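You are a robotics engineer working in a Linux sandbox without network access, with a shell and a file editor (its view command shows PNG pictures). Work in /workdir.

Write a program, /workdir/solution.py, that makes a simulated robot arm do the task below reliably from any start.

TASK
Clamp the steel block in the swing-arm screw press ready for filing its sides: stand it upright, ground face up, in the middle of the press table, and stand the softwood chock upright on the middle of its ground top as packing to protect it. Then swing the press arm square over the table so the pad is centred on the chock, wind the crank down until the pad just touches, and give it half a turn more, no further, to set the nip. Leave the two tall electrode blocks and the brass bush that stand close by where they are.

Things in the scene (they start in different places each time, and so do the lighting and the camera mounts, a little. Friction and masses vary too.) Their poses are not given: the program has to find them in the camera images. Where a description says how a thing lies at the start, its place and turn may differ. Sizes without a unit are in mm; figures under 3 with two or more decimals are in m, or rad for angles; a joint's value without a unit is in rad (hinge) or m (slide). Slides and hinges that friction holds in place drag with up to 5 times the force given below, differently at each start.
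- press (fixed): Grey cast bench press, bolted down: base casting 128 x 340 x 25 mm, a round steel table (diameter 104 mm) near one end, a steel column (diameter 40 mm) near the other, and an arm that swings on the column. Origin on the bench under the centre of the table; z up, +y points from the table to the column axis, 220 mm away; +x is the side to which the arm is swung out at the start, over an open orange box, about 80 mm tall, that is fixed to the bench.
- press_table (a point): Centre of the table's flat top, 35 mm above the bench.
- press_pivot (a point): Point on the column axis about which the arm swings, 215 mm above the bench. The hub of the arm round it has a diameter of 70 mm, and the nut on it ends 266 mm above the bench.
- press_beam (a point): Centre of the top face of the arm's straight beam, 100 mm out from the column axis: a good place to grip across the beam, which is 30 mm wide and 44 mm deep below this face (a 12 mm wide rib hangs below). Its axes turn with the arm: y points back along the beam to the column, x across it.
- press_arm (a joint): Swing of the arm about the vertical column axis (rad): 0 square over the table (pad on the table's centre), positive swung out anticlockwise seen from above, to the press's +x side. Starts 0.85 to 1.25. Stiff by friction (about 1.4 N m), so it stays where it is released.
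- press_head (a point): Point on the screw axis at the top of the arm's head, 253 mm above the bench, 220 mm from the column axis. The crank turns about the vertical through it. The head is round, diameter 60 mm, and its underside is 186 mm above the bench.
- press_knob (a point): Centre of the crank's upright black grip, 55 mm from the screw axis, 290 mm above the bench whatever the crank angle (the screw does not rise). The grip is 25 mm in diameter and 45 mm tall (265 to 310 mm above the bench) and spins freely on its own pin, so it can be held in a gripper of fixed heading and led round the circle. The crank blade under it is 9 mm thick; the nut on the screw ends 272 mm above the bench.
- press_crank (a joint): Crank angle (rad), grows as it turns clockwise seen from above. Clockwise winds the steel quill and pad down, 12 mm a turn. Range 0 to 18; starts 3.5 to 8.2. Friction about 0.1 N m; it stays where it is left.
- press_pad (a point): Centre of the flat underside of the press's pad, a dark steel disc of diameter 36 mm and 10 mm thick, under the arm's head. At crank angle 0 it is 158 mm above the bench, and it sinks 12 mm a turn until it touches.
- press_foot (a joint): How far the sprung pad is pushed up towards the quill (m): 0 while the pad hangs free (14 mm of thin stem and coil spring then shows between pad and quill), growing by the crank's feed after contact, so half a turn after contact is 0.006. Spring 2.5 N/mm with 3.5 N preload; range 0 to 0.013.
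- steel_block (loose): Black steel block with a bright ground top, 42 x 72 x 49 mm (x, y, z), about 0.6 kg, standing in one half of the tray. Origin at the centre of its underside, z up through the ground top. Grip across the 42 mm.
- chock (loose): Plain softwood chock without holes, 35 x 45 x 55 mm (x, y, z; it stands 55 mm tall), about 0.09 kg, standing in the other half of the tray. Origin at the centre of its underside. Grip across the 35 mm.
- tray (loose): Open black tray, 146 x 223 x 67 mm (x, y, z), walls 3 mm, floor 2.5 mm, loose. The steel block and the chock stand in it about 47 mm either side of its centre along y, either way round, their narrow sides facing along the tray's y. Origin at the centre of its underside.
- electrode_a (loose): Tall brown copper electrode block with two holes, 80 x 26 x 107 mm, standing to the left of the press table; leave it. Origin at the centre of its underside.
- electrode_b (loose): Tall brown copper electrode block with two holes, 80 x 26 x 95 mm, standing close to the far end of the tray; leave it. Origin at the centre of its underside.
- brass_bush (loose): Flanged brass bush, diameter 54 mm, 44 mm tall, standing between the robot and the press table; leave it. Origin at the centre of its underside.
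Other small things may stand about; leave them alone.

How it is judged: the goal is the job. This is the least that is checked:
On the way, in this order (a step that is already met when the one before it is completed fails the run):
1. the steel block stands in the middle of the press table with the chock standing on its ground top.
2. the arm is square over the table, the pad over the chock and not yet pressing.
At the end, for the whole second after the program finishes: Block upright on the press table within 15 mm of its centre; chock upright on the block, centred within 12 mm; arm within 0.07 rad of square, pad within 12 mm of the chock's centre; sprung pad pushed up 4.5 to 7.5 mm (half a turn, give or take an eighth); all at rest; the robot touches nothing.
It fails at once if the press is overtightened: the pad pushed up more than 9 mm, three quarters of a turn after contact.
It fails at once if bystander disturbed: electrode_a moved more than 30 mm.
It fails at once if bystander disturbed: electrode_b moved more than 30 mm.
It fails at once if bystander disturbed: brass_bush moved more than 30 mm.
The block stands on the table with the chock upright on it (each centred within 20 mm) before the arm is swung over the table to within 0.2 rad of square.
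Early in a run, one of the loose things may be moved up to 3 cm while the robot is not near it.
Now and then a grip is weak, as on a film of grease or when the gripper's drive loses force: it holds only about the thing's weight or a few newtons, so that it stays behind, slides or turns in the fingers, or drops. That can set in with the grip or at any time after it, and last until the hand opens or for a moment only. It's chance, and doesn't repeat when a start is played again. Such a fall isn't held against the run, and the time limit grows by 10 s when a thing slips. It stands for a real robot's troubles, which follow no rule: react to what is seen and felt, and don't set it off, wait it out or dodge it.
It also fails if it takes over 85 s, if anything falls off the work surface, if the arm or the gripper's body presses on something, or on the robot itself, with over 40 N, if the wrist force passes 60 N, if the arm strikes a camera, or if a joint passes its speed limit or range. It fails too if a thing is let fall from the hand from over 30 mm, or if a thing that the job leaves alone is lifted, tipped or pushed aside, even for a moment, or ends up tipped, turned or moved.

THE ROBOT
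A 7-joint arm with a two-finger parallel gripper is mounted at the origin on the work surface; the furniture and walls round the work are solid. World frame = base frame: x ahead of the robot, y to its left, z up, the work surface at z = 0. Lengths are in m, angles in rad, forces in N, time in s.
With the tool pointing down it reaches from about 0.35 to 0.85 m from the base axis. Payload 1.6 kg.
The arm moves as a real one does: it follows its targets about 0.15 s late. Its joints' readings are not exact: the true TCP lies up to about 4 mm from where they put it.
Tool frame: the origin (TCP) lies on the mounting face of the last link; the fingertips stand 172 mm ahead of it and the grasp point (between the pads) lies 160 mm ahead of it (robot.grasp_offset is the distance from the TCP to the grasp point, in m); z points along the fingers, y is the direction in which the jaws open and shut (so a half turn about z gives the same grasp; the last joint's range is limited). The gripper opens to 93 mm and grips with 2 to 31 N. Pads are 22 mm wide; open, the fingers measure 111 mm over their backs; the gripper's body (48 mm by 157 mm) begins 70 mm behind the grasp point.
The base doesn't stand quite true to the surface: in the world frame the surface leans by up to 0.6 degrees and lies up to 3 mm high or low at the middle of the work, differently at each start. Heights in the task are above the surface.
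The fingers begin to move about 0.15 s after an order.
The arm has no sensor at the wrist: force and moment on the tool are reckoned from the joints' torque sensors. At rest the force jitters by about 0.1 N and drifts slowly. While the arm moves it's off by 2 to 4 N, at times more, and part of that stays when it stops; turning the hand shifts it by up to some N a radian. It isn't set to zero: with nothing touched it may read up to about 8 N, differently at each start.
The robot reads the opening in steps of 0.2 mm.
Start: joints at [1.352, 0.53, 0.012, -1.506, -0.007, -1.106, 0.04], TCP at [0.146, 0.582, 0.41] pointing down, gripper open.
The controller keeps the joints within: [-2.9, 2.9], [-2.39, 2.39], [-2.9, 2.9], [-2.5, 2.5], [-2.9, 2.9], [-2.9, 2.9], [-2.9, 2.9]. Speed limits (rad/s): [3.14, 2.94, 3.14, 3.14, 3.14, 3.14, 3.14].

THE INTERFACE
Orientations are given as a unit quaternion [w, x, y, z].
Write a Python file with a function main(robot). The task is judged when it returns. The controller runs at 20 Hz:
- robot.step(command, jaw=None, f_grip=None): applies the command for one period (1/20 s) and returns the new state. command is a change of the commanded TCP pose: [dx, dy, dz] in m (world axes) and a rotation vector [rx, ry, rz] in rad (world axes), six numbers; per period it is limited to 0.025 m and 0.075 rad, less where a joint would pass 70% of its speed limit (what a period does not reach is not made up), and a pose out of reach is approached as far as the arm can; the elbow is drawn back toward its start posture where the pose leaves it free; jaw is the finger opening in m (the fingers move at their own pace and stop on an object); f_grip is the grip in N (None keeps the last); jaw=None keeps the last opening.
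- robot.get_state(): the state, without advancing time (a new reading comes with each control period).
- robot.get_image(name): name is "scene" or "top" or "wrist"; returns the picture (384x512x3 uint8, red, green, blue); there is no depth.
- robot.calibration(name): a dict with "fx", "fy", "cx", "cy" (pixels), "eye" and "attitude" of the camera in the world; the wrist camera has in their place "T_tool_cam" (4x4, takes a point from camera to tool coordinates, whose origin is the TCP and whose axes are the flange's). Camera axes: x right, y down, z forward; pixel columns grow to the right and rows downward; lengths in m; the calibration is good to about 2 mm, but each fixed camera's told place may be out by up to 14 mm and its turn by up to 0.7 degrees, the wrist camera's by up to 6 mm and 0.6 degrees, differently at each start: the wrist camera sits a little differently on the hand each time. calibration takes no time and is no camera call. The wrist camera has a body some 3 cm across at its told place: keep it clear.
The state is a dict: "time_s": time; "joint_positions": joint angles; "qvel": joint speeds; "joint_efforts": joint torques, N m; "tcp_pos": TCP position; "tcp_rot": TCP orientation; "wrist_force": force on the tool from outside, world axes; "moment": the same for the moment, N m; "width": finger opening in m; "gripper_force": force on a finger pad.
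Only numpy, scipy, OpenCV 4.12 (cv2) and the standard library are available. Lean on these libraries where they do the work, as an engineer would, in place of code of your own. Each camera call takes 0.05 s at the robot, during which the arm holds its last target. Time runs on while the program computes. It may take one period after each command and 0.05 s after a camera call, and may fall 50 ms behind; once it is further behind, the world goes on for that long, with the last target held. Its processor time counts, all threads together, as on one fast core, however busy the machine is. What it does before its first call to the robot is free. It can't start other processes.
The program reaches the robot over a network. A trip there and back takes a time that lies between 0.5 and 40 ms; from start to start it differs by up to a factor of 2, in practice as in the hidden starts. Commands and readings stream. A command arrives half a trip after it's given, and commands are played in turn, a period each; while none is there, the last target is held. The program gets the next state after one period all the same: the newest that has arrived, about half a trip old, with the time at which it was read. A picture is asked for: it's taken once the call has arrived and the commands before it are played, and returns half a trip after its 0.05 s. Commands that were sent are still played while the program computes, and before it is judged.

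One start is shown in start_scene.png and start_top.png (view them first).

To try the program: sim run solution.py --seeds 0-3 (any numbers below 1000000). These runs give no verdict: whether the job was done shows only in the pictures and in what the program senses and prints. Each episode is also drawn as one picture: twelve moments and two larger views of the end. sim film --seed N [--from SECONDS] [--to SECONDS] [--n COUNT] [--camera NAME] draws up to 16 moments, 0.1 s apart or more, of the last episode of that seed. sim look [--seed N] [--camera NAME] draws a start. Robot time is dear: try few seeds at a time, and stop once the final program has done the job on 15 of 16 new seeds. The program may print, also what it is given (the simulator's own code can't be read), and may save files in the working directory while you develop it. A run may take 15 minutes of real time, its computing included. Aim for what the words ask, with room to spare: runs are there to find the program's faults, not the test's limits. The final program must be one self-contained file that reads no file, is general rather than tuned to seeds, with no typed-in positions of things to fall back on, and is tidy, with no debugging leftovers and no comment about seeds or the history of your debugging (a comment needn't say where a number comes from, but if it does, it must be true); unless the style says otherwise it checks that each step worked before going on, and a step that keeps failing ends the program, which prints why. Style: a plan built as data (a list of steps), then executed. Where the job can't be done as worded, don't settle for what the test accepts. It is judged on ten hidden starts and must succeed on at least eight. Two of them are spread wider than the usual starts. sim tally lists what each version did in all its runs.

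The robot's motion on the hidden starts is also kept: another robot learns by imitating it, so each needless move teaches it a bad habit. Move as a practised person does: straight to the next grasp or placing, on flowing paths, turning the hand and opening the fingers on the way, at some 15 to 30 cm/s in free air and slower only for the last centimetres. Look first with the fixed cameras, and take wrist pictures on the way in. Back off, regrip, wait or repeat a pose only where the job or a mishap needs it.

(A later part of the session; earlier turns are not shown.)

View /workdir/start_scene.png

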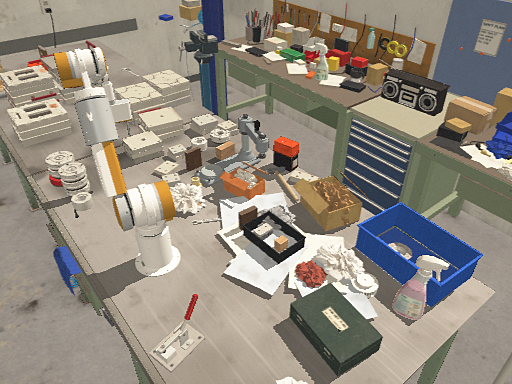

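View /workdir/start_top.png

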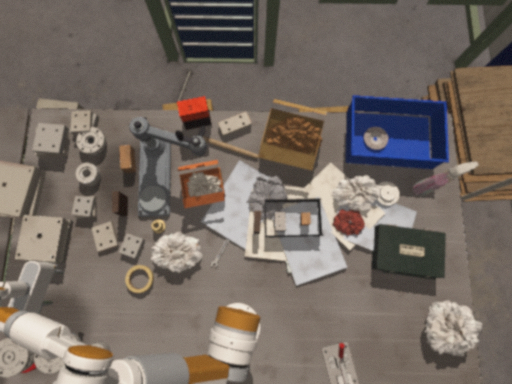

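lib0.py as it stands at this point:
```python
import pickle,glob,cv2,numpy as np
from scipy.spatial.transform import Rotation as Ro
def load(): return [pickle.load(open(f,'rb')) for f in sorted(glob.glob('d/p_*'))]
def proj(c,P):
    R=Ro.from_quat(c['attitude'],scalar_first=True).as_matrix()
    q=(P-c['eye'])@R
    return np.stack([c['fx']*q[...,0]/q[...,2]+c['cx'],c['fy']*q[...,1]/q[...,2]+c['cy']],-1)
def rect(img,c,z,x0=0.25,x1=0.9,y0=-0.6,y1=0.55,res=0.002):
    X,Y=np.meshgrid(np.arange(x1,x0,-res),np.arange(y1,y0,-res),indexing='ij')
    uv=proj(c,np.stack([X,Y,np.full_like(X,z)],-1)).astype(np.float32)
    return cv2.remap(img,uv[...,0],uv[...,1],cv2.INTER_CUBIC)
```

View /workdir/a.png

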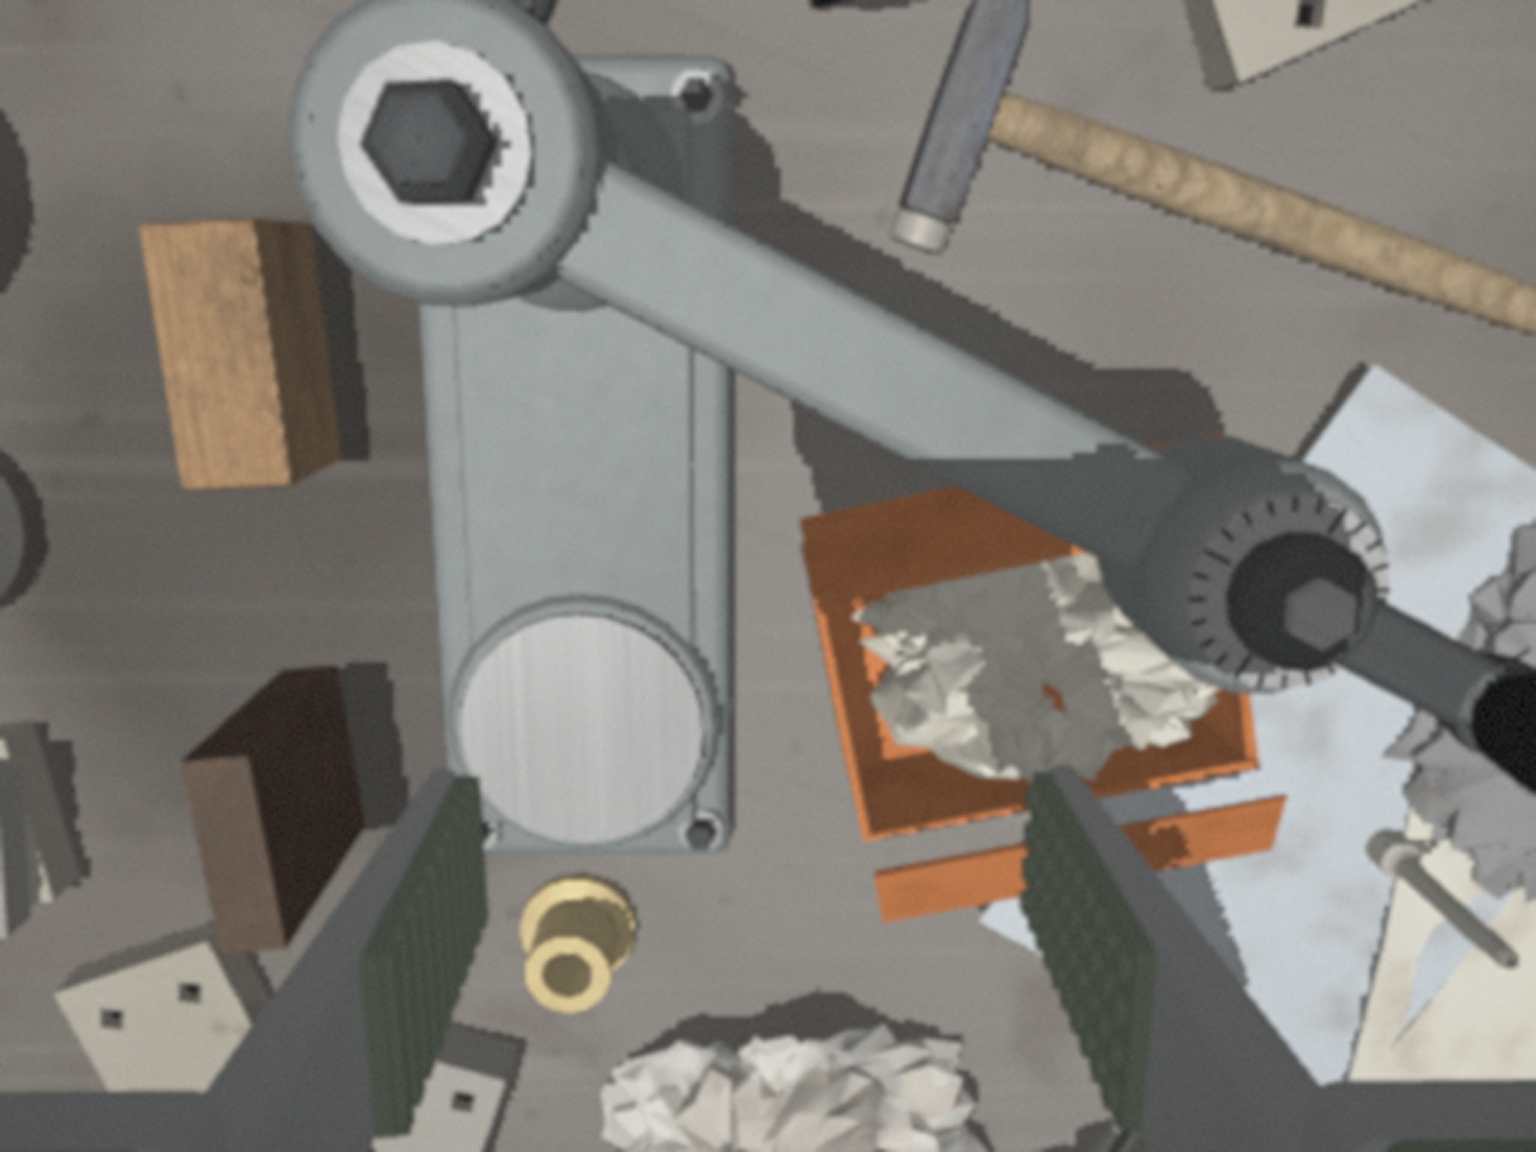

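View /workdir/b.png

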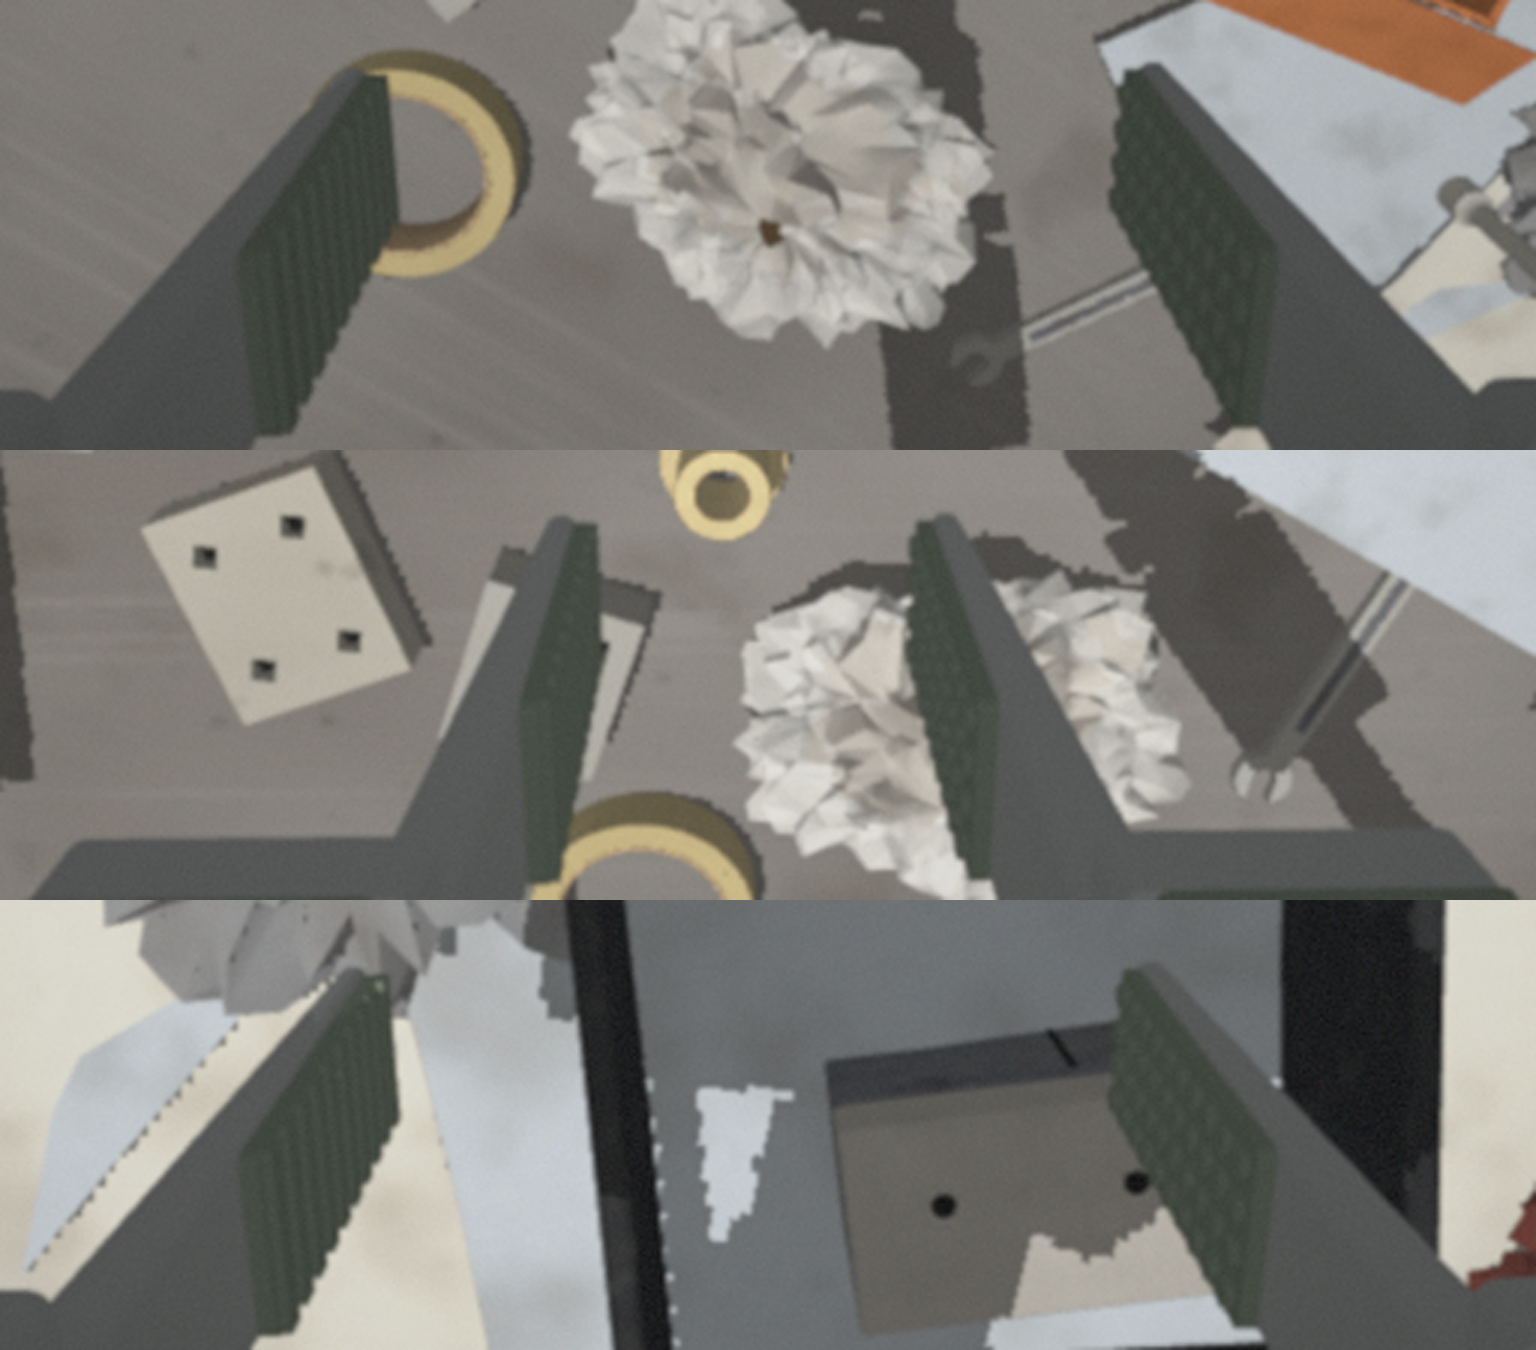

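```bash
cd /workdir; cat > t1.py <<'E'
from lib0 import *
D=load()
c=D[0]['cwrist'];T=c['T_tool_cam']
def pj(P):
    q=(np.array(P)*1e-3-T[:3,3])@T[:3,:3]; return np.stack([c['fx']*q[...,0]/q[...,2]+c['cx'],c['fy']*q[...,1]/q[...,2]+c['cy']],-1)
def bp(uv,ax,val):
    d=T[:3,:3]@np.array([(uv[0]-c['cx'])/c['fx'],(uv[1]-c['cy'])/c['fy'],1]);o=T[:3,3]*1e3
    return (o+d*(val-o[ax])/d[ax]).round(1)
out=[]
for d in D[:12]:
    im=cv2.resize(d['wrist'][234:],None,fx=1.7,fy=1.7,interpolation=cv2.INTER_CUBIC)
    for s in(1,-1):
        P=pj([[-11,s*46.5,172],[11,s*46.5,172],[11,s*46.5,130],[-11,s*46.5,130]])
        cv2.polylines(im,[(((P-[0,234])+.5)*1.7*16).astype(np.int32)],True,(255,0,0),1,cv2.LINE_AA,4)
    out.append(im)
cv2.imwrite('a.png',np.vstack([np.hstack(out[i:i+2]) for i in range(0,12,2)])[...,::-1])
E
python3 t1.py
```

View /workdir/a.png

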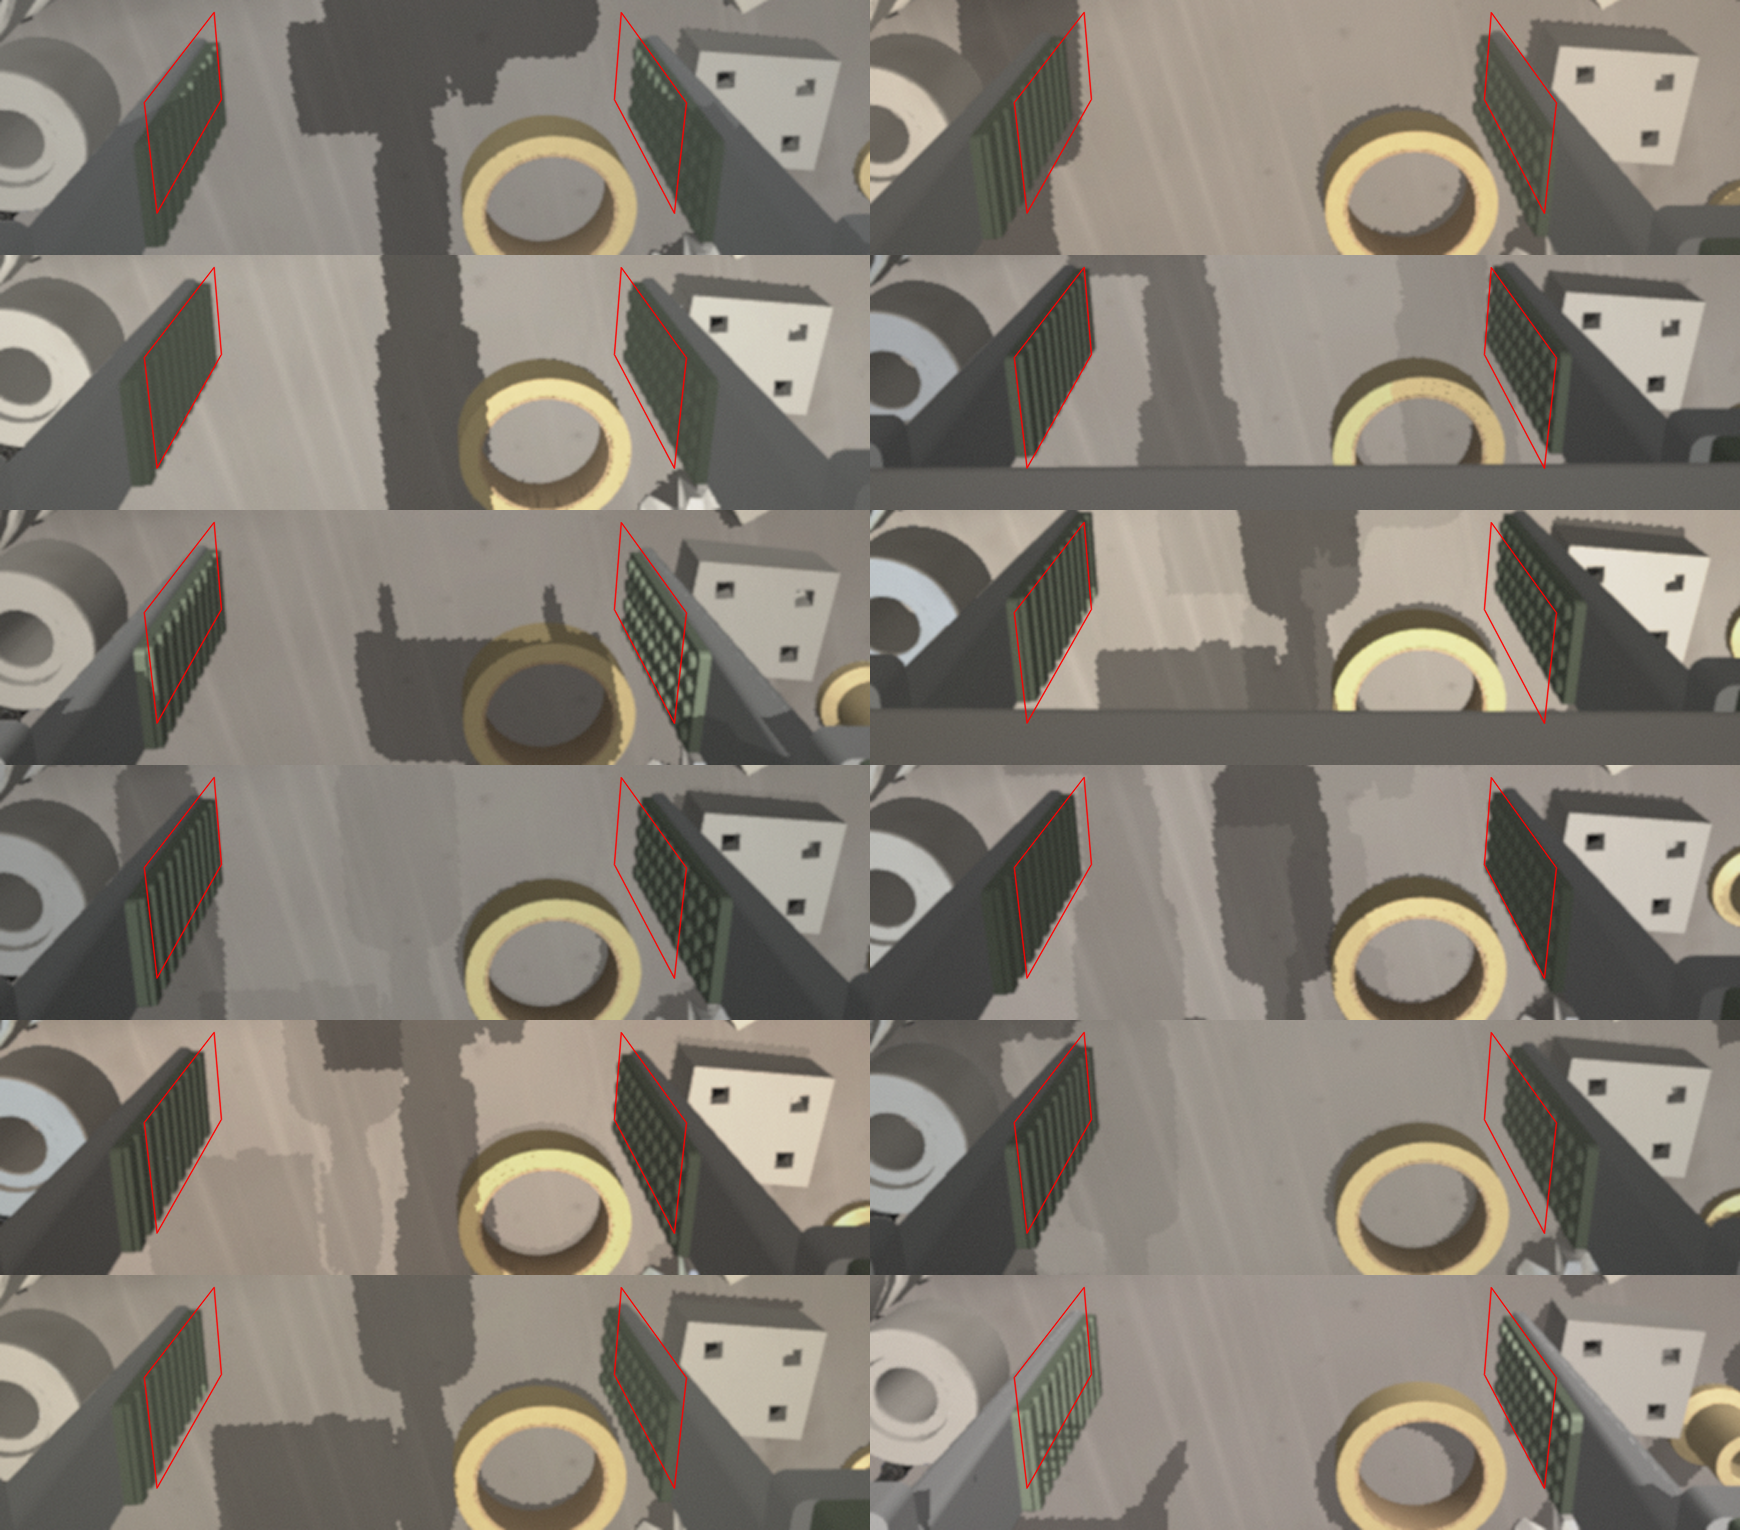

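```bash
cd /workdir; cat > t2.py <<'E'
from lib0 import *
np.set_printoptions(precision=2,suppress=True,linewidth=200)
D=load()
c=D[0]['cwrist'];T=c['T_tool_cam']
def bp(uv,ax,val):
    d=T[:3,:3]@np.array([(uv[0]-c['cx'])/c['fx'],(uv[1]-c['cy'])/c['fy'],1]);o=T[:3,3]*1e3
    return (o+d*(val-o[ax])/d[ax]).round(1)
f=lambda x,y:((x+.5)/3-.5,(y+.5)/3-.5+234)
for p in [(387,78),(398,222),(295,430),(255,268)]: print('L',bp(f(*p),1,-46.5))
for p in [(1122,72),(1110,205),(1237,428),(1260,255)]: print('R',bp(f(*p),1,46.5))
for p in [(340,75),(55,395),(1163,68),(1475,390)]: print('o',bp(f(*p),0,7))
E
python3 t2.py
```

```text
L [  1.9 -46.5 174.4]
L [-19.4 -46.5 174. ]
L [-20.1 -46.5 133.1]
L [  2.5 -46.5 128.1]
R [  9.4  46.5 159.4]
R [ -8.5  46.5 159.6]
R [ -7.6  46.5 117.9]
R [ 10.5  46.5 117.5]
o [  7.  -49.  163.8]
o [  7.  -52.2 103.3]
o [  7.   53.8 166.1]
o [  7.   58.4 104. ]
```

```bash
cd /workdir; cat > vis.py <<'E'
import numpy as np, cv2
from scipy.spatial.transform import Rotation
cv2.setNumThreads(1)
MM=1e-3
def rot_z(a):
    c,s=np.cos(a),np.sin(a)
    return np.array([[c,-s,0],[s,c,0],[0,0,1.]])
def sample(field, uv):
    uv=np.ascontiguousarray(uv,np.float32)
    return cv2.remap(field,uv if uv.ndim==3 else uv[None],None,cv2.INTER_LINEAR,borderMode=cv2.BORDER_CONSTANT).reshape(uv.shape[:-1]+field.shape[2:])
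class View:
    def __init__(s,image,cal,eye,R):
        s.image=image; s.f=np.array([cal['fx'],cal['fy']]); s.c=np.array([cal['cx'],cal['cy']]); s.eye=eye; s.R=R
        s.log=cv2.GaussianBlur(cv2.log(image.astype(np.float32)+30),(0,0),0.7)
    def project(s,P):
        q=(P-s.eye)@s.R
        return q[...,:2]/q[...,2:]*s.f+s.c
E
cat > t3.py <<'E'
from lib0 import *
from vis import *
from scipy.optimize import least_squares
np.set_printoptions(precision=2,suppress=True,linewidth=200)
D=load()
c=D[0]['cwrist'];T=c['T_tool_cam']
def segs(sh,h=46.55):
    a,zt,yo0,yo1,dl,dr=sh
    S=[]
    for s in(-1,1):
        hh=h+(dl if s<0 else dr)
        L=[[(a-2,s*hh,zt),(-a+2,s*hh,zt)],[(-a,s*hh,zt-3),(-a,s*hh,zt-36)],[(9,s*(h+yo1),115),(9,s*(h+yo0),165)]]
        for k,(p,q) in enumerate(L):
            S.append((p,q) if s>0 else (q,p))
    return np.array(S)*1e-3
def pts(sh,m):
    S=segs(sh); u=np.linspace(0,1,14)[None,:,None]
    P=S[:,:1]*(1-u)+S[:,1:]*u
    q=(P-T[:3,3]-m[:3]*1e-3)@(T[:3,:3]@Ro.from_rotvec(m[3:]*1e-3).as_matrix())
    uv=q[...,:2]/q[...,2:]*c['fx']+[c['cx'],c['cy']]
    t=uv[:,-1]-uv[:,0]; t/=np.linalg.norm(t,axis=1)[:,None]
    n=np.repeat(np.c_[t[:,1],-t[:,0]],14,0)
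    return uv.reshape(-1,2),-n
sh=np.array([10,172,4.5,9,0,0.])
G=[]
for d in D:
    g=cv2.GaussianBlur(np.log(d['wrist'].astype(np.float32).mean(2)+30),(0,0),.9)
    G.append(np.dstack([cv2.Sobel(g,5,1,0)/8,cv2.Sobel(g,5,0,1)/8]))
M=np.zeros((len(D),6))
for it in range(4):
    obs=[]
    for i,g in enumerate(G):
        if it<2:
            gb=cv2.GaussianBlur(g/np.sqrt((g*g).sum(2,keepdims=True)+.03**2),(0,0),1.2)
            best=-1e9
            for z in np.arange(-8,9,2.):
              for x in np.arange(-8,9,.7):
                for y in np.arange(-8,9,.7):
                    if it==1 and np.abs(M[i,:3]-[x,y,z]).max()>3: continue
                    m=np.array([x,y,z,0,0,0]); uv,n=pts(sh,m); sc=(sample(gb,uv)*n).sum()
                    if sc>best: best=sc;bm=m
            M[i]=bm
        uv,n=pts(sh,M[i]); r=np.arange(-4,4.01,.25)
        pr=(sample(g,uv[:,None]+n[:,None]*r[:,None])*n[:,None]).sum(2)
        k=pr.argmax(1); obs.append((uv+n*r[k][:,None],n,pr.max(1)>.03))
    def res(x):
        R=[]
        for i,(q,n,w) in enumerate(obs):
            m=x[5+6*i:11+6*i]; R+= [((pts(np.r_[x[:4],x[4],-x[4]*0],m)[0]-q)*n).sum(1)*w*.7,m/[3,3,3,4,4,4]]
        return np.concatenate(R)
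    r=least_squares(res,np.r_[sh[:5],M.ravel()],loss='soft_l1',max_nfev=12)
    sh[:5]=r.x[:5];M=r.x[5:].reshape(-1,6); print(sh,M.mean(0),M.std(0),r.cost)
print(np.c_[M,np.linalg.norm(M[:,:3],axis=1)])
out=[]
for d,m in zip(D[:12],M):
    im=cv2.resize(d['wrist'][234:],None,fx=1.7,fy=1.7,interpolation=cv2.INTER_CUBIC)
    uv,n=pts(sh,m)
    for p,q in zip(uv,n): cv2.line(im,tuple(((p-[0,234]+.5)*1.7).astype(int)),tuple(((p+2*q-[0,234]+.5)*1.7).astype(int)),(255,0,0))
    out.append(im)
cv2.imwrite('a.png',np.vstack([np.hstack(out[i:i+2]) for i in range(0,12,2)])[...,::-1])
E
time python3 t3.py
```

View /workdir/a.png

```text
[ 11.05 166.56   4.74   7.74  -0.59   0.  ] [-0.43 -0.21 -0.53  0.63  0.18  1.43] [2.33 2.12 2.68 3.37 2.72 3.29] 357.9367560728766
[ 10.54 166.62   5.54   8.41  -0.67   0.  ] [ 0.02 -0.23 -0.38  0.83  0.45  1.47] [2.26 2.06 2.73 3.96 2.36 3.56] 285.8882947580105
[ 10.22 166.54   5.87   8.65  -0.71   0.  ] [ 0.29 -0.16 -0.38  0.71  0.22  1.55] [2.28 2.1  2.7  3.68 2.62 3.85] 236.5540432002967
[ 10.31 166.6    5.81   8.58  -0.71   0.  ] [ 0.22 -0.15 -0.35  0.61  0.22  1.58] [2.3  2.08 2.66 3.11 2.45 4.14] 227.5454459427536
[[ 2.58 -2.21  0.42  0.3   2.76 10.21  3.42]
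 [ 1.06  3.23 -5.75 13.19 -5.2  -6.25  6.68]
 [-0.83 -0.83  1.37 -0.27  3.07  5.75  1.8 ]
 [-1.59 -0.71 -5.86 -0.22  2.44  6.54  6.11]
 [ 3.79 -1.   -1.85  0.71 -2.73 -2.88  4.34]
 [-4.49 -1.86 -3.56 -1.59  0.12 -0.29  6.02]
 [-0.41 -2.22  2.82  0.77  1.36  5.63  3.61]
 [-0.47  1.19  0.29  1.    1.01  5.61  1.31]
 [ 0.9   1.92 -0.01  0.41 -2.48 -2.49  2.12]
 [-0.16 -2.74  0.29 -2.02 -0.35  1.73  2.76]
 [ 2.84  2.86 -4.22  0.16  4.26  5.33  5.84]
 [ 3.62 -2.01 -3.93  4.59 -2.67 -4.02  5.71]
 [-2.32 -0.08  2.43 -0.07  1.78  3.05  3.36]
 [-0.09 -3.22  1.5  -1.97 -1.34  0.08  3.56]
 [ 2.08 -2.   -0.67  0.06  3.35  4.49  2.96]
 [-1.6   4.53  2.18  1.93  3.72  3.26  5.28]
 [ 2.66  0.63  1.73  0.19 -0.76 -0.33  3.24]
 [-3.79  0.81  2.15 -1.16 -2.77 -3.82  4.44]
 [ 2.9  -1.25  2.84  0.1   0.   -0.27  4.25]
 [ 1.24  2.62 -1.1  -2.07  0.14 -1.68  3.11]
 [-0.93 -0.52  1.01  0.99  0.64  5.41  1.47]
 [-2.17 -0.47  0.18 -1.7  -1.44 -0.23  2.22]]

real	1m11.615s
user	1m22.996s
sys	0m0.528s
```

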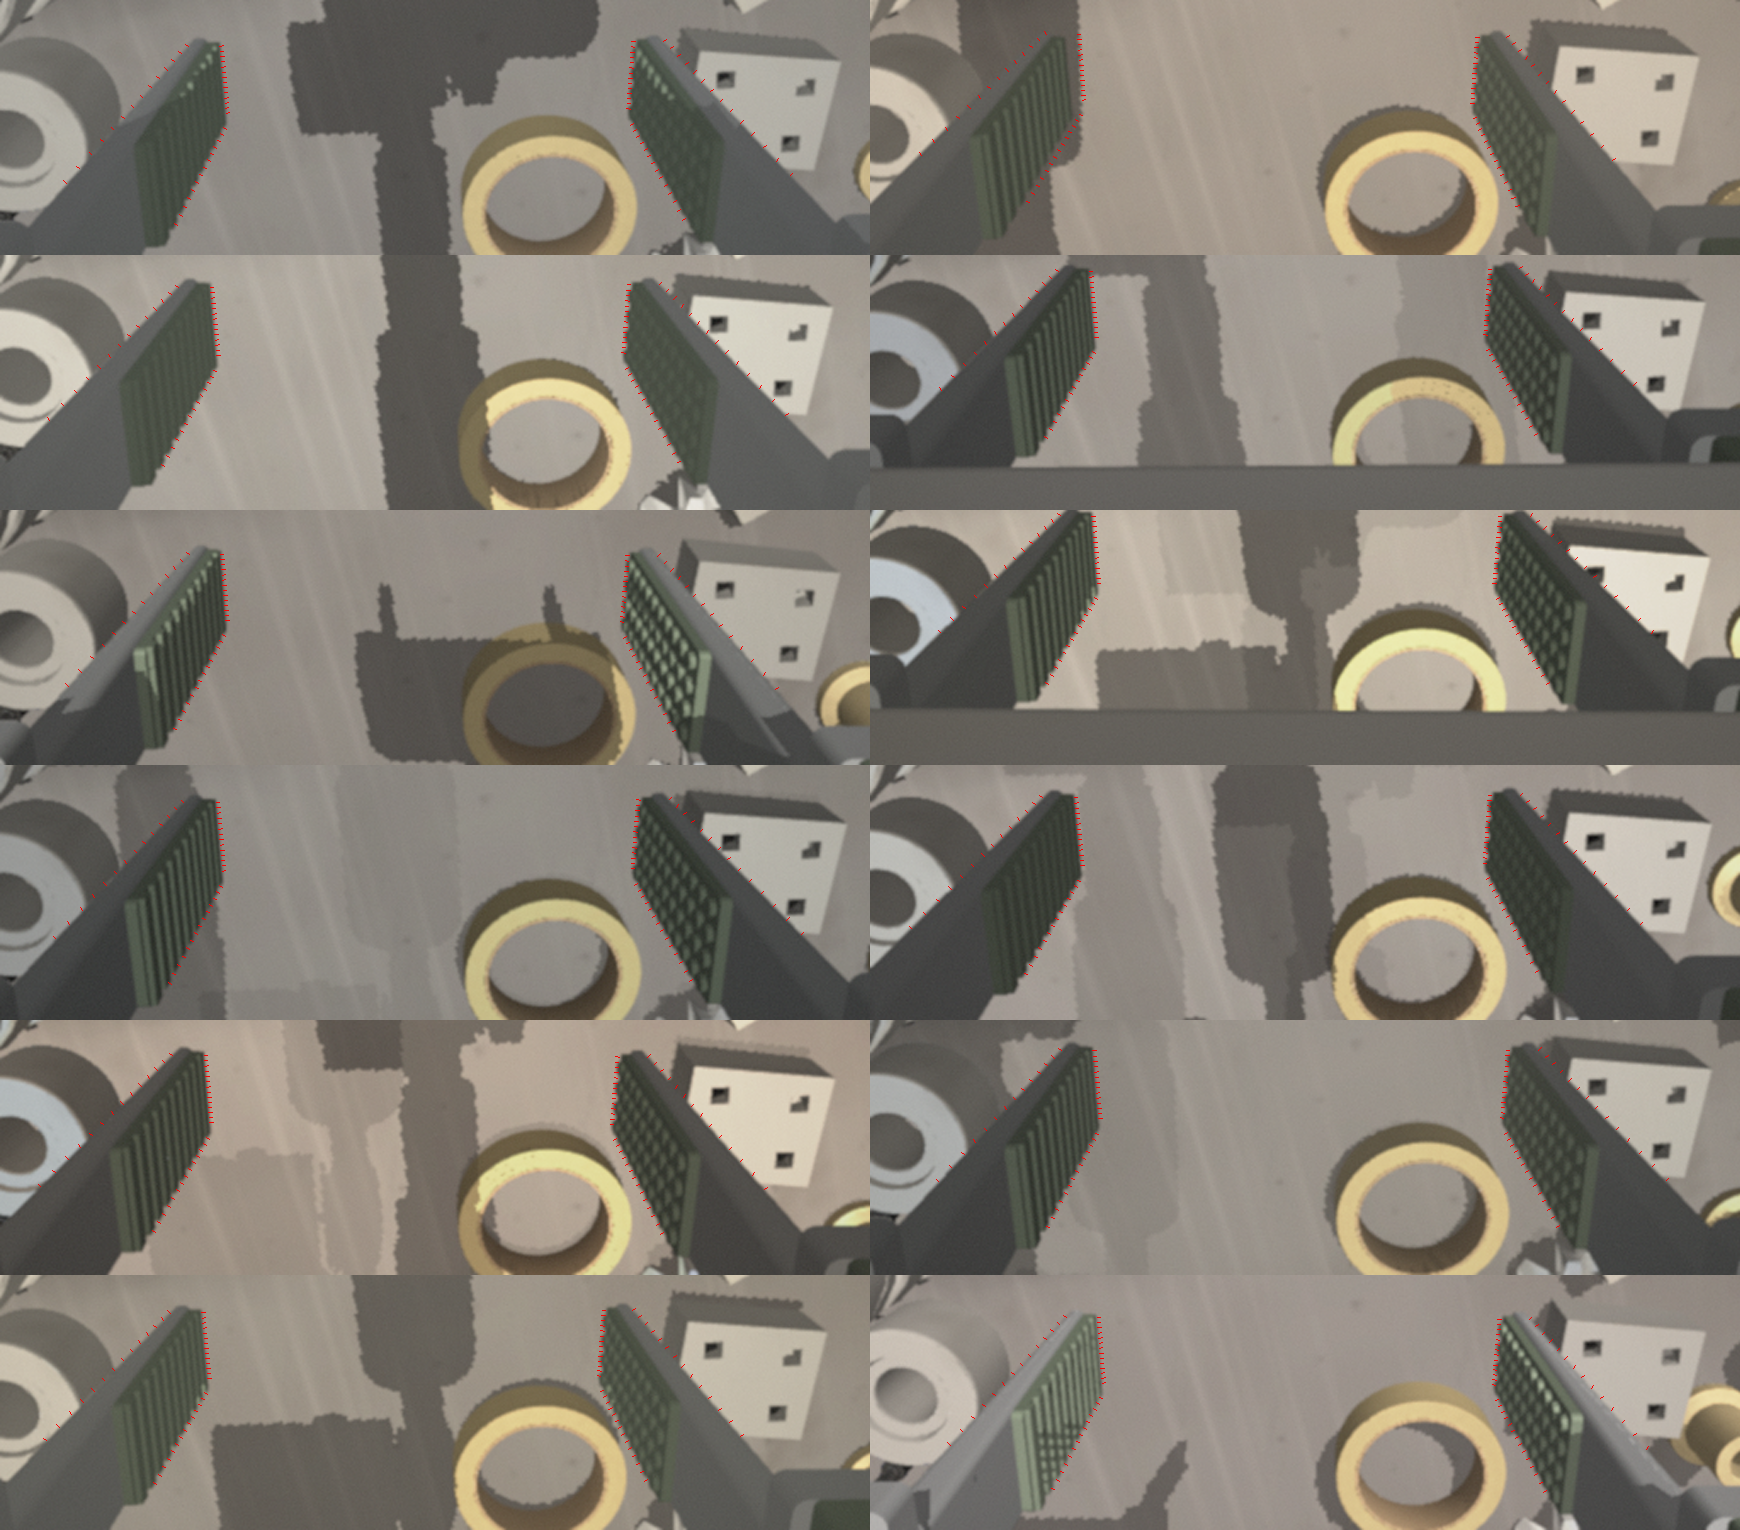

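```bash
cd /workdir; cat > vis.py <<'E'
import cv2
import numpy as np
from scipy.spatial.transform import Rotation
cv2.setNumThreads(1)
MM = 1e-3
TRAY = np.array([146, 223, 67]) * MM
TRAY_SLOT = 47 * MM
ARM_LENGTH = 220*MM
CRANK_LENGTH = 55*MM

def rot_z(a):
    c, s = np.cos(a), np.sin(a)
    return np.array([[c, -s, 0], [s, c, 0], [0, 0, 1.0]])
def heading(a): return np.array([np.cos(a), np.sin(a), 0.0])
def wrap(a, period=2*np.pi): return (a+period/2) % period - period/2
def blur(a, s): return cv2.GaussianBlur(a, (0, 0), s)
def sample(field, uv):
    grid = np.ascontiguousarray(uv, np.float32).reshape(-1, uv.shape[-2], 2)
    return cv2.remap(field, grid, None, cv2.INTER_LINEAR).reshape(uv.shape[:-1] + field.shape[2:])
def gradient(a):
    return cv2.Sobel(a, cv2.CV_32F, 1, 0, scale=1/8), cv2.Sobel(a, cv2.CV_32F, 0, 1, scale=1/8)
def woodness(rgb):
    r, g, b = cv2.split(rgb.astype(np.float32) + 4)
    warm = (r - b) / (r + b)
    hue = (g - b) / np.maximum(r - b, 1)
    return np.clip((warm - 0.12) / 0.1, 0, 1) * np.clip((0.3 - abs(hue - 0.55)) / 0.1, 0, 1)

class View:
    def __init__(self, image, cal, eye, axes):
        self.image, self.eye, self.axes = image, eye, axes
        self.focal = np.array([cal['fx'], cal['fy']]); self.centre = np.array([cal['cx'], cal['cy']])
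    def project(self, P):
        q = (P - self.eye) @ self.axes
        return q[..., :2] / np.maximum(q[..., 2:], 0.01) * self.focal + self.centre

CELL = 4*MM
def plan_view(view, z):
    x, y = np.meshgrid(np.arange(0.15, 0.85, CELL), np.arange(-0.7, 0.7, CELL))
    world = np.dstack([x, y, np.full_like(x, z)])
    return sample(view.image, view.project(world)), world
def stencil(radius):
    n = int(radius / CELL)
    return np.mgrid[-n:n+1, -n:n+1][::-1].astype(np.float32) * CELL

def find_tray(view):
    rgb, world = plan_view(view, 0.058)
    value = np.log(rgb.max(2).astype(np.float32) + 30)
    ridge = np.clip(cv2.morphologyEx(value, cv2.MORPH_BLACKHAT, np.ones((7, 7))), 0, 0.6)
    x, y = stencil(0.16)
    best = (-np.inf,)
    for yaw in np.arange(0, np.pi, np.radians(4)):
        u, v = x*np.cos(yaw) + y*np.sin(yaw), y*np.cos(yaw) - x*np.sin(yaw)
        d = np.maximum(abs(u) - TRAY[0]/2, abs(v) - TRAY[1]/2) + 0.002
        thin, wide = np.exp(-0.5*(d/0.004)**2), np.exp(-0.5*(d/0.012)**2)
        score = cv2.filter2D(ridge, -1, thin/thin.sum() - wide/wide.sum(), borderType=cv2.BORDER_CONSTANT)
        _, top, _, (i, j) = cv2.minMaxLoc(score)
        if top > best[0]: best = top, world[j, i], yaw, score
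    return best

def find_discs(view):
    rgb, world = plan_view(view, 0.035)
    gx, gy = gradient(np.log(rgb.astype(np.float32).mean(2) + 30))
    size = np.sqrt(gx*gx + gy*gy + 0.03**2)
    x, y = stencil(0.07); r = np.hypot(x, y) + 1e-6
    ring = np.exp(-0.5*((r-0.051)/0.003)**2); ring /= ring.sum()
    score = -cv2.filter2D(gx/size, -1, ring*x/r) - cv2.filter2D(gy/size, -1, ring*y/r)
    peaks = np.argwhere(score == cv2.dilate(score, np.ones((11, 11))))
    peaks = sorted(peaks, key=lambda p: -score[tuple(p)])[:4]
    return [(score[tuple(p)], world[tuple(p)]) for p in peaks]
E
cat > t4.py <<'E'
from lib0 import *
from vis import *
import time
np.set_printoptions(precision=3,suppress=True,linewidth=200)
for d in load():
    c=d['ctop']; v=View(d['top'],c,c['eye'],Ro.from_quat(c['attitude'],scalar_first=True).as_matrix())
    t=time.time(); s,p,yaw,sc=find_tray(v); t1=time.time()-t
    w=woodness(d['top']); W=[]
    for sd in(1,-1):
        g=np.mgrid[-25:26:3,-20:21:3].reshape(2,-1).T*1e-3
        P=p+np.c_[g+[0,sd*.047],0*g[:,0]]@rot_z(yaw).T
        W.append(sample(w,v.project(P)).mean())
    print('%.3f'%s,p,'%.2f'%yaw,np.array(W),'%.2f'%t1,[('%.2f'%a,b[:2]) for a,b in find_discs(v)[:3]])
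E
python3 t4.py
```

```text
0.138 [ 0.458 -0.236  0.058] 1.82 [0.    0.664] 0.21 [('0.93', array([0.51 , 0.336])), ('0.93', array([ 0.754, -0.56 ])), ('0.70', array([0.598, 0.628]))]
0.112 [ 0.506 -0.172  0.058] 2.86 [0.    0.564] 0.21 [('0.93', array([0.47 , 0.336])), ('0.93', array([ 0.738, -0.532])), ('0.72', array([ 0.51 , -0.568]))]
0.152 [ 0.518 -0.384  0.058] 0.28 [0.696 0.   ] 0.29 [('0.93', array([ 0.754, -0.572])), ('0.92', array([0.454, 0.316])), ('0.63', array([0.542, 0.152]))]
0.144 [ 0.458 -0.368  0.058] 2.51 [0.681 0.   ] 0.21 [('0.92', array([ 0.73 , -0.552])), ('0.89', array([0.47 , 0.344])), ('0.60', array([ 0.406, -0.628]))]
0.152 [ 0.442 -0.364  0.058] 1.40 [0.832 0.   ] 0.22 [('0.93', array([ 0.762, -0.552])), ('0.92', array([0.478, 0.34 ])), ('0.70', array([0.602, 0.636]))]
0.150 [ 0.514 -0.336  0.058] 0.21 [0.    0.634] 0.20 [('0.95', array([0.49 , 0.352])), ('0.93', array([ 0.742, -0.556])), ('0.60', array([0.722, 0.616]))]
0.146 [ 0.462 -0.236  0.058] 2.79 [0.502 0.   ] 0.21 [('0.94', array([0.494, 0.332])), ('0.94', array([ 0.758, -0.564])), ('0.66', array([0.71, 0.62]))]
0.142 [ 0.454 -0.228  0.058] 2.09 [0.    0.702] 0.20 [('0.93', array([ 0.762, -0.556])), ('0.91', array([0.482, 0.364])), ('0.62', array([0.586, 0.632]))]
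0.184 [ 0.43  -0.344  0.058] 1.40 [0.    0.719] 0.21 [('0.96', array([0.466, 0.328])), ('0.94', array([ 0.75 , -0.568])), ('0.60', array([0.542, 0.152]))]
0.196 [ 0.398 -0.3    0.058] 0.84 [0.    0.591] 0.21 [('0.95', array([0.478, 0.348])), ('0.94', array([ 0.766, -0.552])), ('0.68', array([ 0.534, -0.584]))]
0.149 [ 0.462 -0.28   0.058] 0.77 [0.    0.711] 0.20 [('0.93', array([ 0.746, -0.548])), ('0.92', array([0.49 , 0.336])), ('0.70', array([ 0.514, -0.58 ]))]
0.114 [ 0.346 -0.34   0.058] 1.12 [0.    0.755] 0.21 [('0.96', array([0.438, 0.34 ])), ('0.95', array([ 0.734, -0.552])), ('0.69', array([ 0.506, -0.588]))]
0.168 [ 0.43  -0.388  0.058] 3.00 [0.596 0.   ] 0.26 [('0.94', array([ 0.75 , -0.548])), ('0.93', array([0.466, 0.372])), ('0.65', array([0.722, 0.632]))]
0.162 [ 0.378 -0.232  0.058] 2.79 [0.544 0.   ] 0.31 [('0.93', array([ 0.766, -0.552])), ('0.93', array([0.462, 0.348])), ('0.72', array([ 0.534, -0.584]))]
0.167 [ 0.426 -0.284  0.058] 2.16 [0.717 0.   ] 0.21 [('0.92', array([ 0.754, -0.544])), ('0.91', array([0.474, 0.364])), ('0.64', array([ 0.522, -0.576]))]
0.165 [ 0.354 -0.328  0.058] 1.12 [0.614 0.   ] 0.21 [('0.95', array([0.482, 0.356])), ('0.93', array([ 0.75 , -0.548])), ('0.59', array([0.714, 0.632]))]
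0.156 [ 0.358 -0.292  0.058] 2.51 [0.588 0.   ] 0.22 [('0.94', array([ 0.75 , -0.572])), ('0.94', array([0.47 , 0.328])), ('0.63', array([0.706, 0.608]))]
0.122 [ 0.47  -0.3    0.058] 2.65 [0.601 0.   ] 0.21 [('0.93', array([ 0.734, -0.544])), ('0.91', array([0.478, 0.332])), ('0.64', array([0.158, 0.388]))]
0.140 [ 0.37  -0.232  0.058] 1.88 [0.548 0.   ] 0.21 [('0.93', array([0.462, 0.36 ])), ('0.91', array([ 0.75, -0.54])), ('0.62', array([ 0.522, -0.572]))]
0.141 [ 0.462 -0.356  0.058] 1.54 [0.822 0.   ] 0.20 [('0.94', array([0.478, 0.38 ])), ('0.93', array([ 0.762, -0.536])), ('0.66', array([ 0.534, -0.568]))]
0.133 [ 0.41  -0.24   0.058] 2.58 [0.661 0.   ] 0.21 [('0.94', array([0.458, 0.324])), ('0.92', array([ 0.754, -0.576])), ('0.80', array([0.57, 0.6 ]))]
0.175 [ 0.422 -0.156  0.058] 2.86 [0.    0.523] 0.21 [('0.94', array([ 0.77 , -0.552])), ('0.91', array([0.506, 0.364])), ('0.72', array([ 0.534, -0.584]))]
```

```bash
cd /workdir; python3 - <<'E'
s=open('vis.py').read()
a=s.index('class View'); b=s.index('CELL =')
new='''
def line(a, b, count, polarity=0):
    """Edge samples, a row each: point, tangent, polarity (+1: brighter on the left, seen from above)."""
    a, b = np.array(a) * MM, np.array(b) * MM
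    points = a + np.outer((np.arange(count) + 0.5) / count, b - a)
    return np.c_[points, np.tile(np.r_[(b - a) / np.linalg.norm(b - a), polarity], (count, 1))]

def circle(centre, radius, count, polarity=0):
    a = np.arange(count) * 2 * np.pi / count
    c, s, o = np.cos(a), np.sin(a), np.zeros(count)
    return np.c_[(centre + radius * np.c_[c, s, o]) * MM, -s, c, o, o + polarity]

def moved(edges, turn, shift):
    return np.c_[edges[:, :3] @ turn.T + shift, edges[:, 3:6] @ turn.T, edges[:, 6]]

def grid(reach, step):
    n = round(reach / step)
    x, y = np.mgrid[-n:n + 1, -n:n + 1].reshape(2, -1) * step
    return np.c_[x, y, 0 * x][np.hypot(x, y) <= reach + step / 2]

class View:
    def __init__(self, image, cal, eye, axes):
        self.image, self.eye, self.axes = image, eye, axes
        self.focal = np.array([cal['fx'], cal['fy']]); self.centre = np.array([cal['cx'], cal['cy']])
        self.clear = np.ones(image.shape[:2], np.uint8)
        self.smooth = blur(image.astype(np.float32), 0.7)
        gx, gy = gradient(cv2.log(self.smooth + 30))
        mean = lambda a: cv2.transform(a, np.full((1, 3), 1 / 3))
        xx, yy, xy = mean(gx * gx), mean(gy * gy), mean(gx * gy)
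        energy = xx + yy + 0.015 ** 2
        size = cv2.sqrt(energy)
        self.edge_field = blur(cv2.merge([(xx - yy) / energy, 2 * xy / energy, mean(gx) / size, mean(gy) / size]), 1.0)
    def project(self, P):
        q = (P - self.eye) @ self.axes
        return q[..., :2] / np.maximum(q[..., 2:], 0.01) * self.focal + self.centre
    def place(self, edges):
        uv = self.project(edges[:, :3])
        along = self.project(edges[:, :3] + MM * edges[:, 3:6]) - uv
        along /= np.linalg.norm(along, axis=1, keepdims=True) + 1e-9
        return uv, along[:, ::-1] * [1, -1]
    def shifted(self, points, shifts):
        uv = self.project(points)
        rate = np.stack([(self.project(points + 0.01 * e) - uv).ravel() / 0.01 for e in np.eye(3)])
        return (uv.ravel().astype(np.float32) + shifts.astype(np.float32) @ rate.astype(np.float32)).reshape(len(shifts), -1, 2)
    def match(self, edges, shifts=np.zeros((1, 3))):
        _, normal = self.place(edges)
        nx, ny = normal.T
        sign = edges[:, 6]
        free = sign == 0
        weight = np.c_[free * (nx * nx - ny * ny), free * 2 * nx * ny, sign * nx, sign * ny]
        seen = sample(self.edge_field, self.shifted(edges[:, :3], shifts))
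        return seen.reshape(len(shifts), -1) @ weight.ravel().astype(np.float32) / len(edges)
    def find_edges(self, edges, reach):
        uv, normal = self.place(edges)
        steps = np.arange(-reach - 1, reach + 1.1, 0.5)
        rays = uv[:, None] + steps[:, None] * normal[:, None]
        colour = sample(self.smooth, rays)
        slope = (colour[:, 2:] - colour[:, :-2]) / (colour.mean((1, 2))[:, None, None] + 30)
        sign = edges[:, 6:]
        size = np.where(sign == 0, np.sqrt((slope ** 2).mean(2)), sign * slope.mean(2))
        left, mid, right = size[:, :-2], size[:, 1:-1], size[:, 2:]
        offsets = steps[2:-2]
        merit = (mid >= left) * (mid > right) * mid / (abs(mid) + 0.04) * np.exp(-0.5 * (offsets / reach) ** 2)
        pick = np.arange(len(uv)), merit.argmax(1)
        offset = offsets[pick[1]] + 0.25 * (left - right)[pick] / np.minimum((left + right - 2 * mid)[pick], -1e-6)
        visible = sample(self.clear, rays).all(1)
        found = visible & (merit[pick] > 0) & (mid[pick] > 0.015)
        return uv + np.clip(offset, -reach, reach)[:, None] * normal, normal, found, visible

def refine(view, model, start, mean, cov, reaches=(5, 3, 2), noise=2.0):
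    x, prior = np.array(start, float), np.linalg.inv(cov)
    for reach in reaches:
        edges = model(x)
        target, normal, found, visible = view.find_edges(edges, reach)
        uv = view.project(edges[:, :3])
        error = ((target - uv) * normal).sum(1)
        rate = np.stack([((view.project(model(x + 1e-4 * e)[:, :3]) - uv) * normal).sum(1) / 1e-4 for e in np.eye(len(x))], 1)
        step = np.zeros(len(x))
        for _ in range(4):
            weight = found / (1 + ((error - rate @ step) / (0.3 * reach)) ** 2) / noise ** 2
            info = prior + (rate.T * weight) @ rate
            step = np.linalg.solve(info, (rate.T * weight) @ error + prior @ (mean - x))
        x += step
    good = found & (abs(error - rate @ step) < 1.0)
    return x, np.linalg.inv(info), good.sum() / max(visible.sum(), 1), good

'''
open('vis.py','w').write(s[:a]+new+s[b:])
E
cat > t5.py <<'E'
from lib0 import *
from vis import *
np.set_printoptions(precision=1,suppress=True,linewidth=200)
D=pickle.load(open(sorted(glob.glob('d/q_*'))[0],'rb'))
c=D['cwrist'];T=c['T_tool_cam']; m=np.array([2.58,-2.21,0.42,0.3,2.76,10.21])*1e-3
def view(k):
    im,s0,s,_=D['pics'][k]; R=Ro.from_quat(s['tcp_rot'],scalar_first=True).as_matrix()
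    return View(im,c,s['tcp_pos']+R@(T[:3,3]+m[:3]),R@T[:3,:3]@Ro.from_rotvec(m[3:]).as_matrix())
def bp(v,uv,z,f=3):
    uv=(np.array(uv)+.5)/f-.5; d=v.axes@np.r_[(uv-v.centre)/v.focal,1]; return (v.eye+d*(z*1e-3-v.eye[2])/d[2])*1e3
v=view(2)
for name,z,P in [('disc',35,[(458,730),(707,730),(583,615),(583,842)]),('bolts',30,[(696,95),(702,833)]),('base',22,[(420,320),(445,740),(735,400),(733,800),(620,57),(600,852)]),
 ('washer',255,[(338,140),(532,140),(435,40),(435,245)]),('nut',266,[(362,140),(492,140),(425,80),(425,203)]),('hub',245,[(293,140),(598,140),(445,305)]),
 ('beam',240,[(610,165),(560,270),(1100,425),(900,455)]),('dial',255,[(1188,590),(1390,590),(1290,495),(1290,690)]),('boss',265,[(1228,600),(1372,600),(1300,532),(1300,668)]),('hnut',272,[(1320,613)])]:
    print(name,[bp(v,p,z)[:2] for p in P])
for k in (0,1,2,3,4):
    v=view(k)
    mod=lambda x:moved(circle(np.array([0,0,0]),52,60,1),np.eye(3),x)
    x0=np.array([.505,.335,.035]); g=grid(.03,.002); x=x0+g[v.match(mod(x0),g).argmax()]
    x,cov,q,_=refine(v,mod,x,x,np.eye(3)*.02**2); print(k,x*1e3,q*100)
E
python3 t5.py
```

```text
disc [array([492.7, 385.2]), array([491.6, 278.1]), array([543.8, 329.3]), array([439.3, 333.7])]
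bolts [array([748.2, 278.1]), array([440.6, 281.3])]
base [array([664.8, 391.5]), array([482.9, 394.5]), array([631.6, 264.6]), array([452.7, 267.4]), array([762.9, 307.3]), array([427.7, 328.1])]
washer [array([715.5, 347.7]), array([715.2, 306.1]), array([735.2, 325.4]), array([693.6, 328.5])]
nut [array([714.6, 339.4]), array([714.4, 312.6]), array([726.1, 325.5]), array([702.1, 327.4])]
hub [array([716.4, 360.7]), array([715.9, 293. ]), array([680.4, 329.5])]
beam [array([710.9, 291. ]), array([687.8, 303.5]), array([650.7, 175.6]), array([643.9, 223.5])]
dial [array([613.6, 156.5]), array([613.2, 108.6]), array([636.2, 134.7]), array([588.3, 129.6])]
boss [array([613.9, 150.8]), array([613.6, 117.8]), array([629.7, 136. ]), array([597.3, 132.5])]
hnut [array([612.7, 132.7])]
0 [502.7 311.1  40.3] 98.33333333333333
1 [493.5 327.1  35.1] 93.33333333333333
2 [491.4 332.4  35.8] 98.33333333333333
3 [492.4 330.3  36. ] 100.0
4 [495.1 330.8  33.9] 100.0
```

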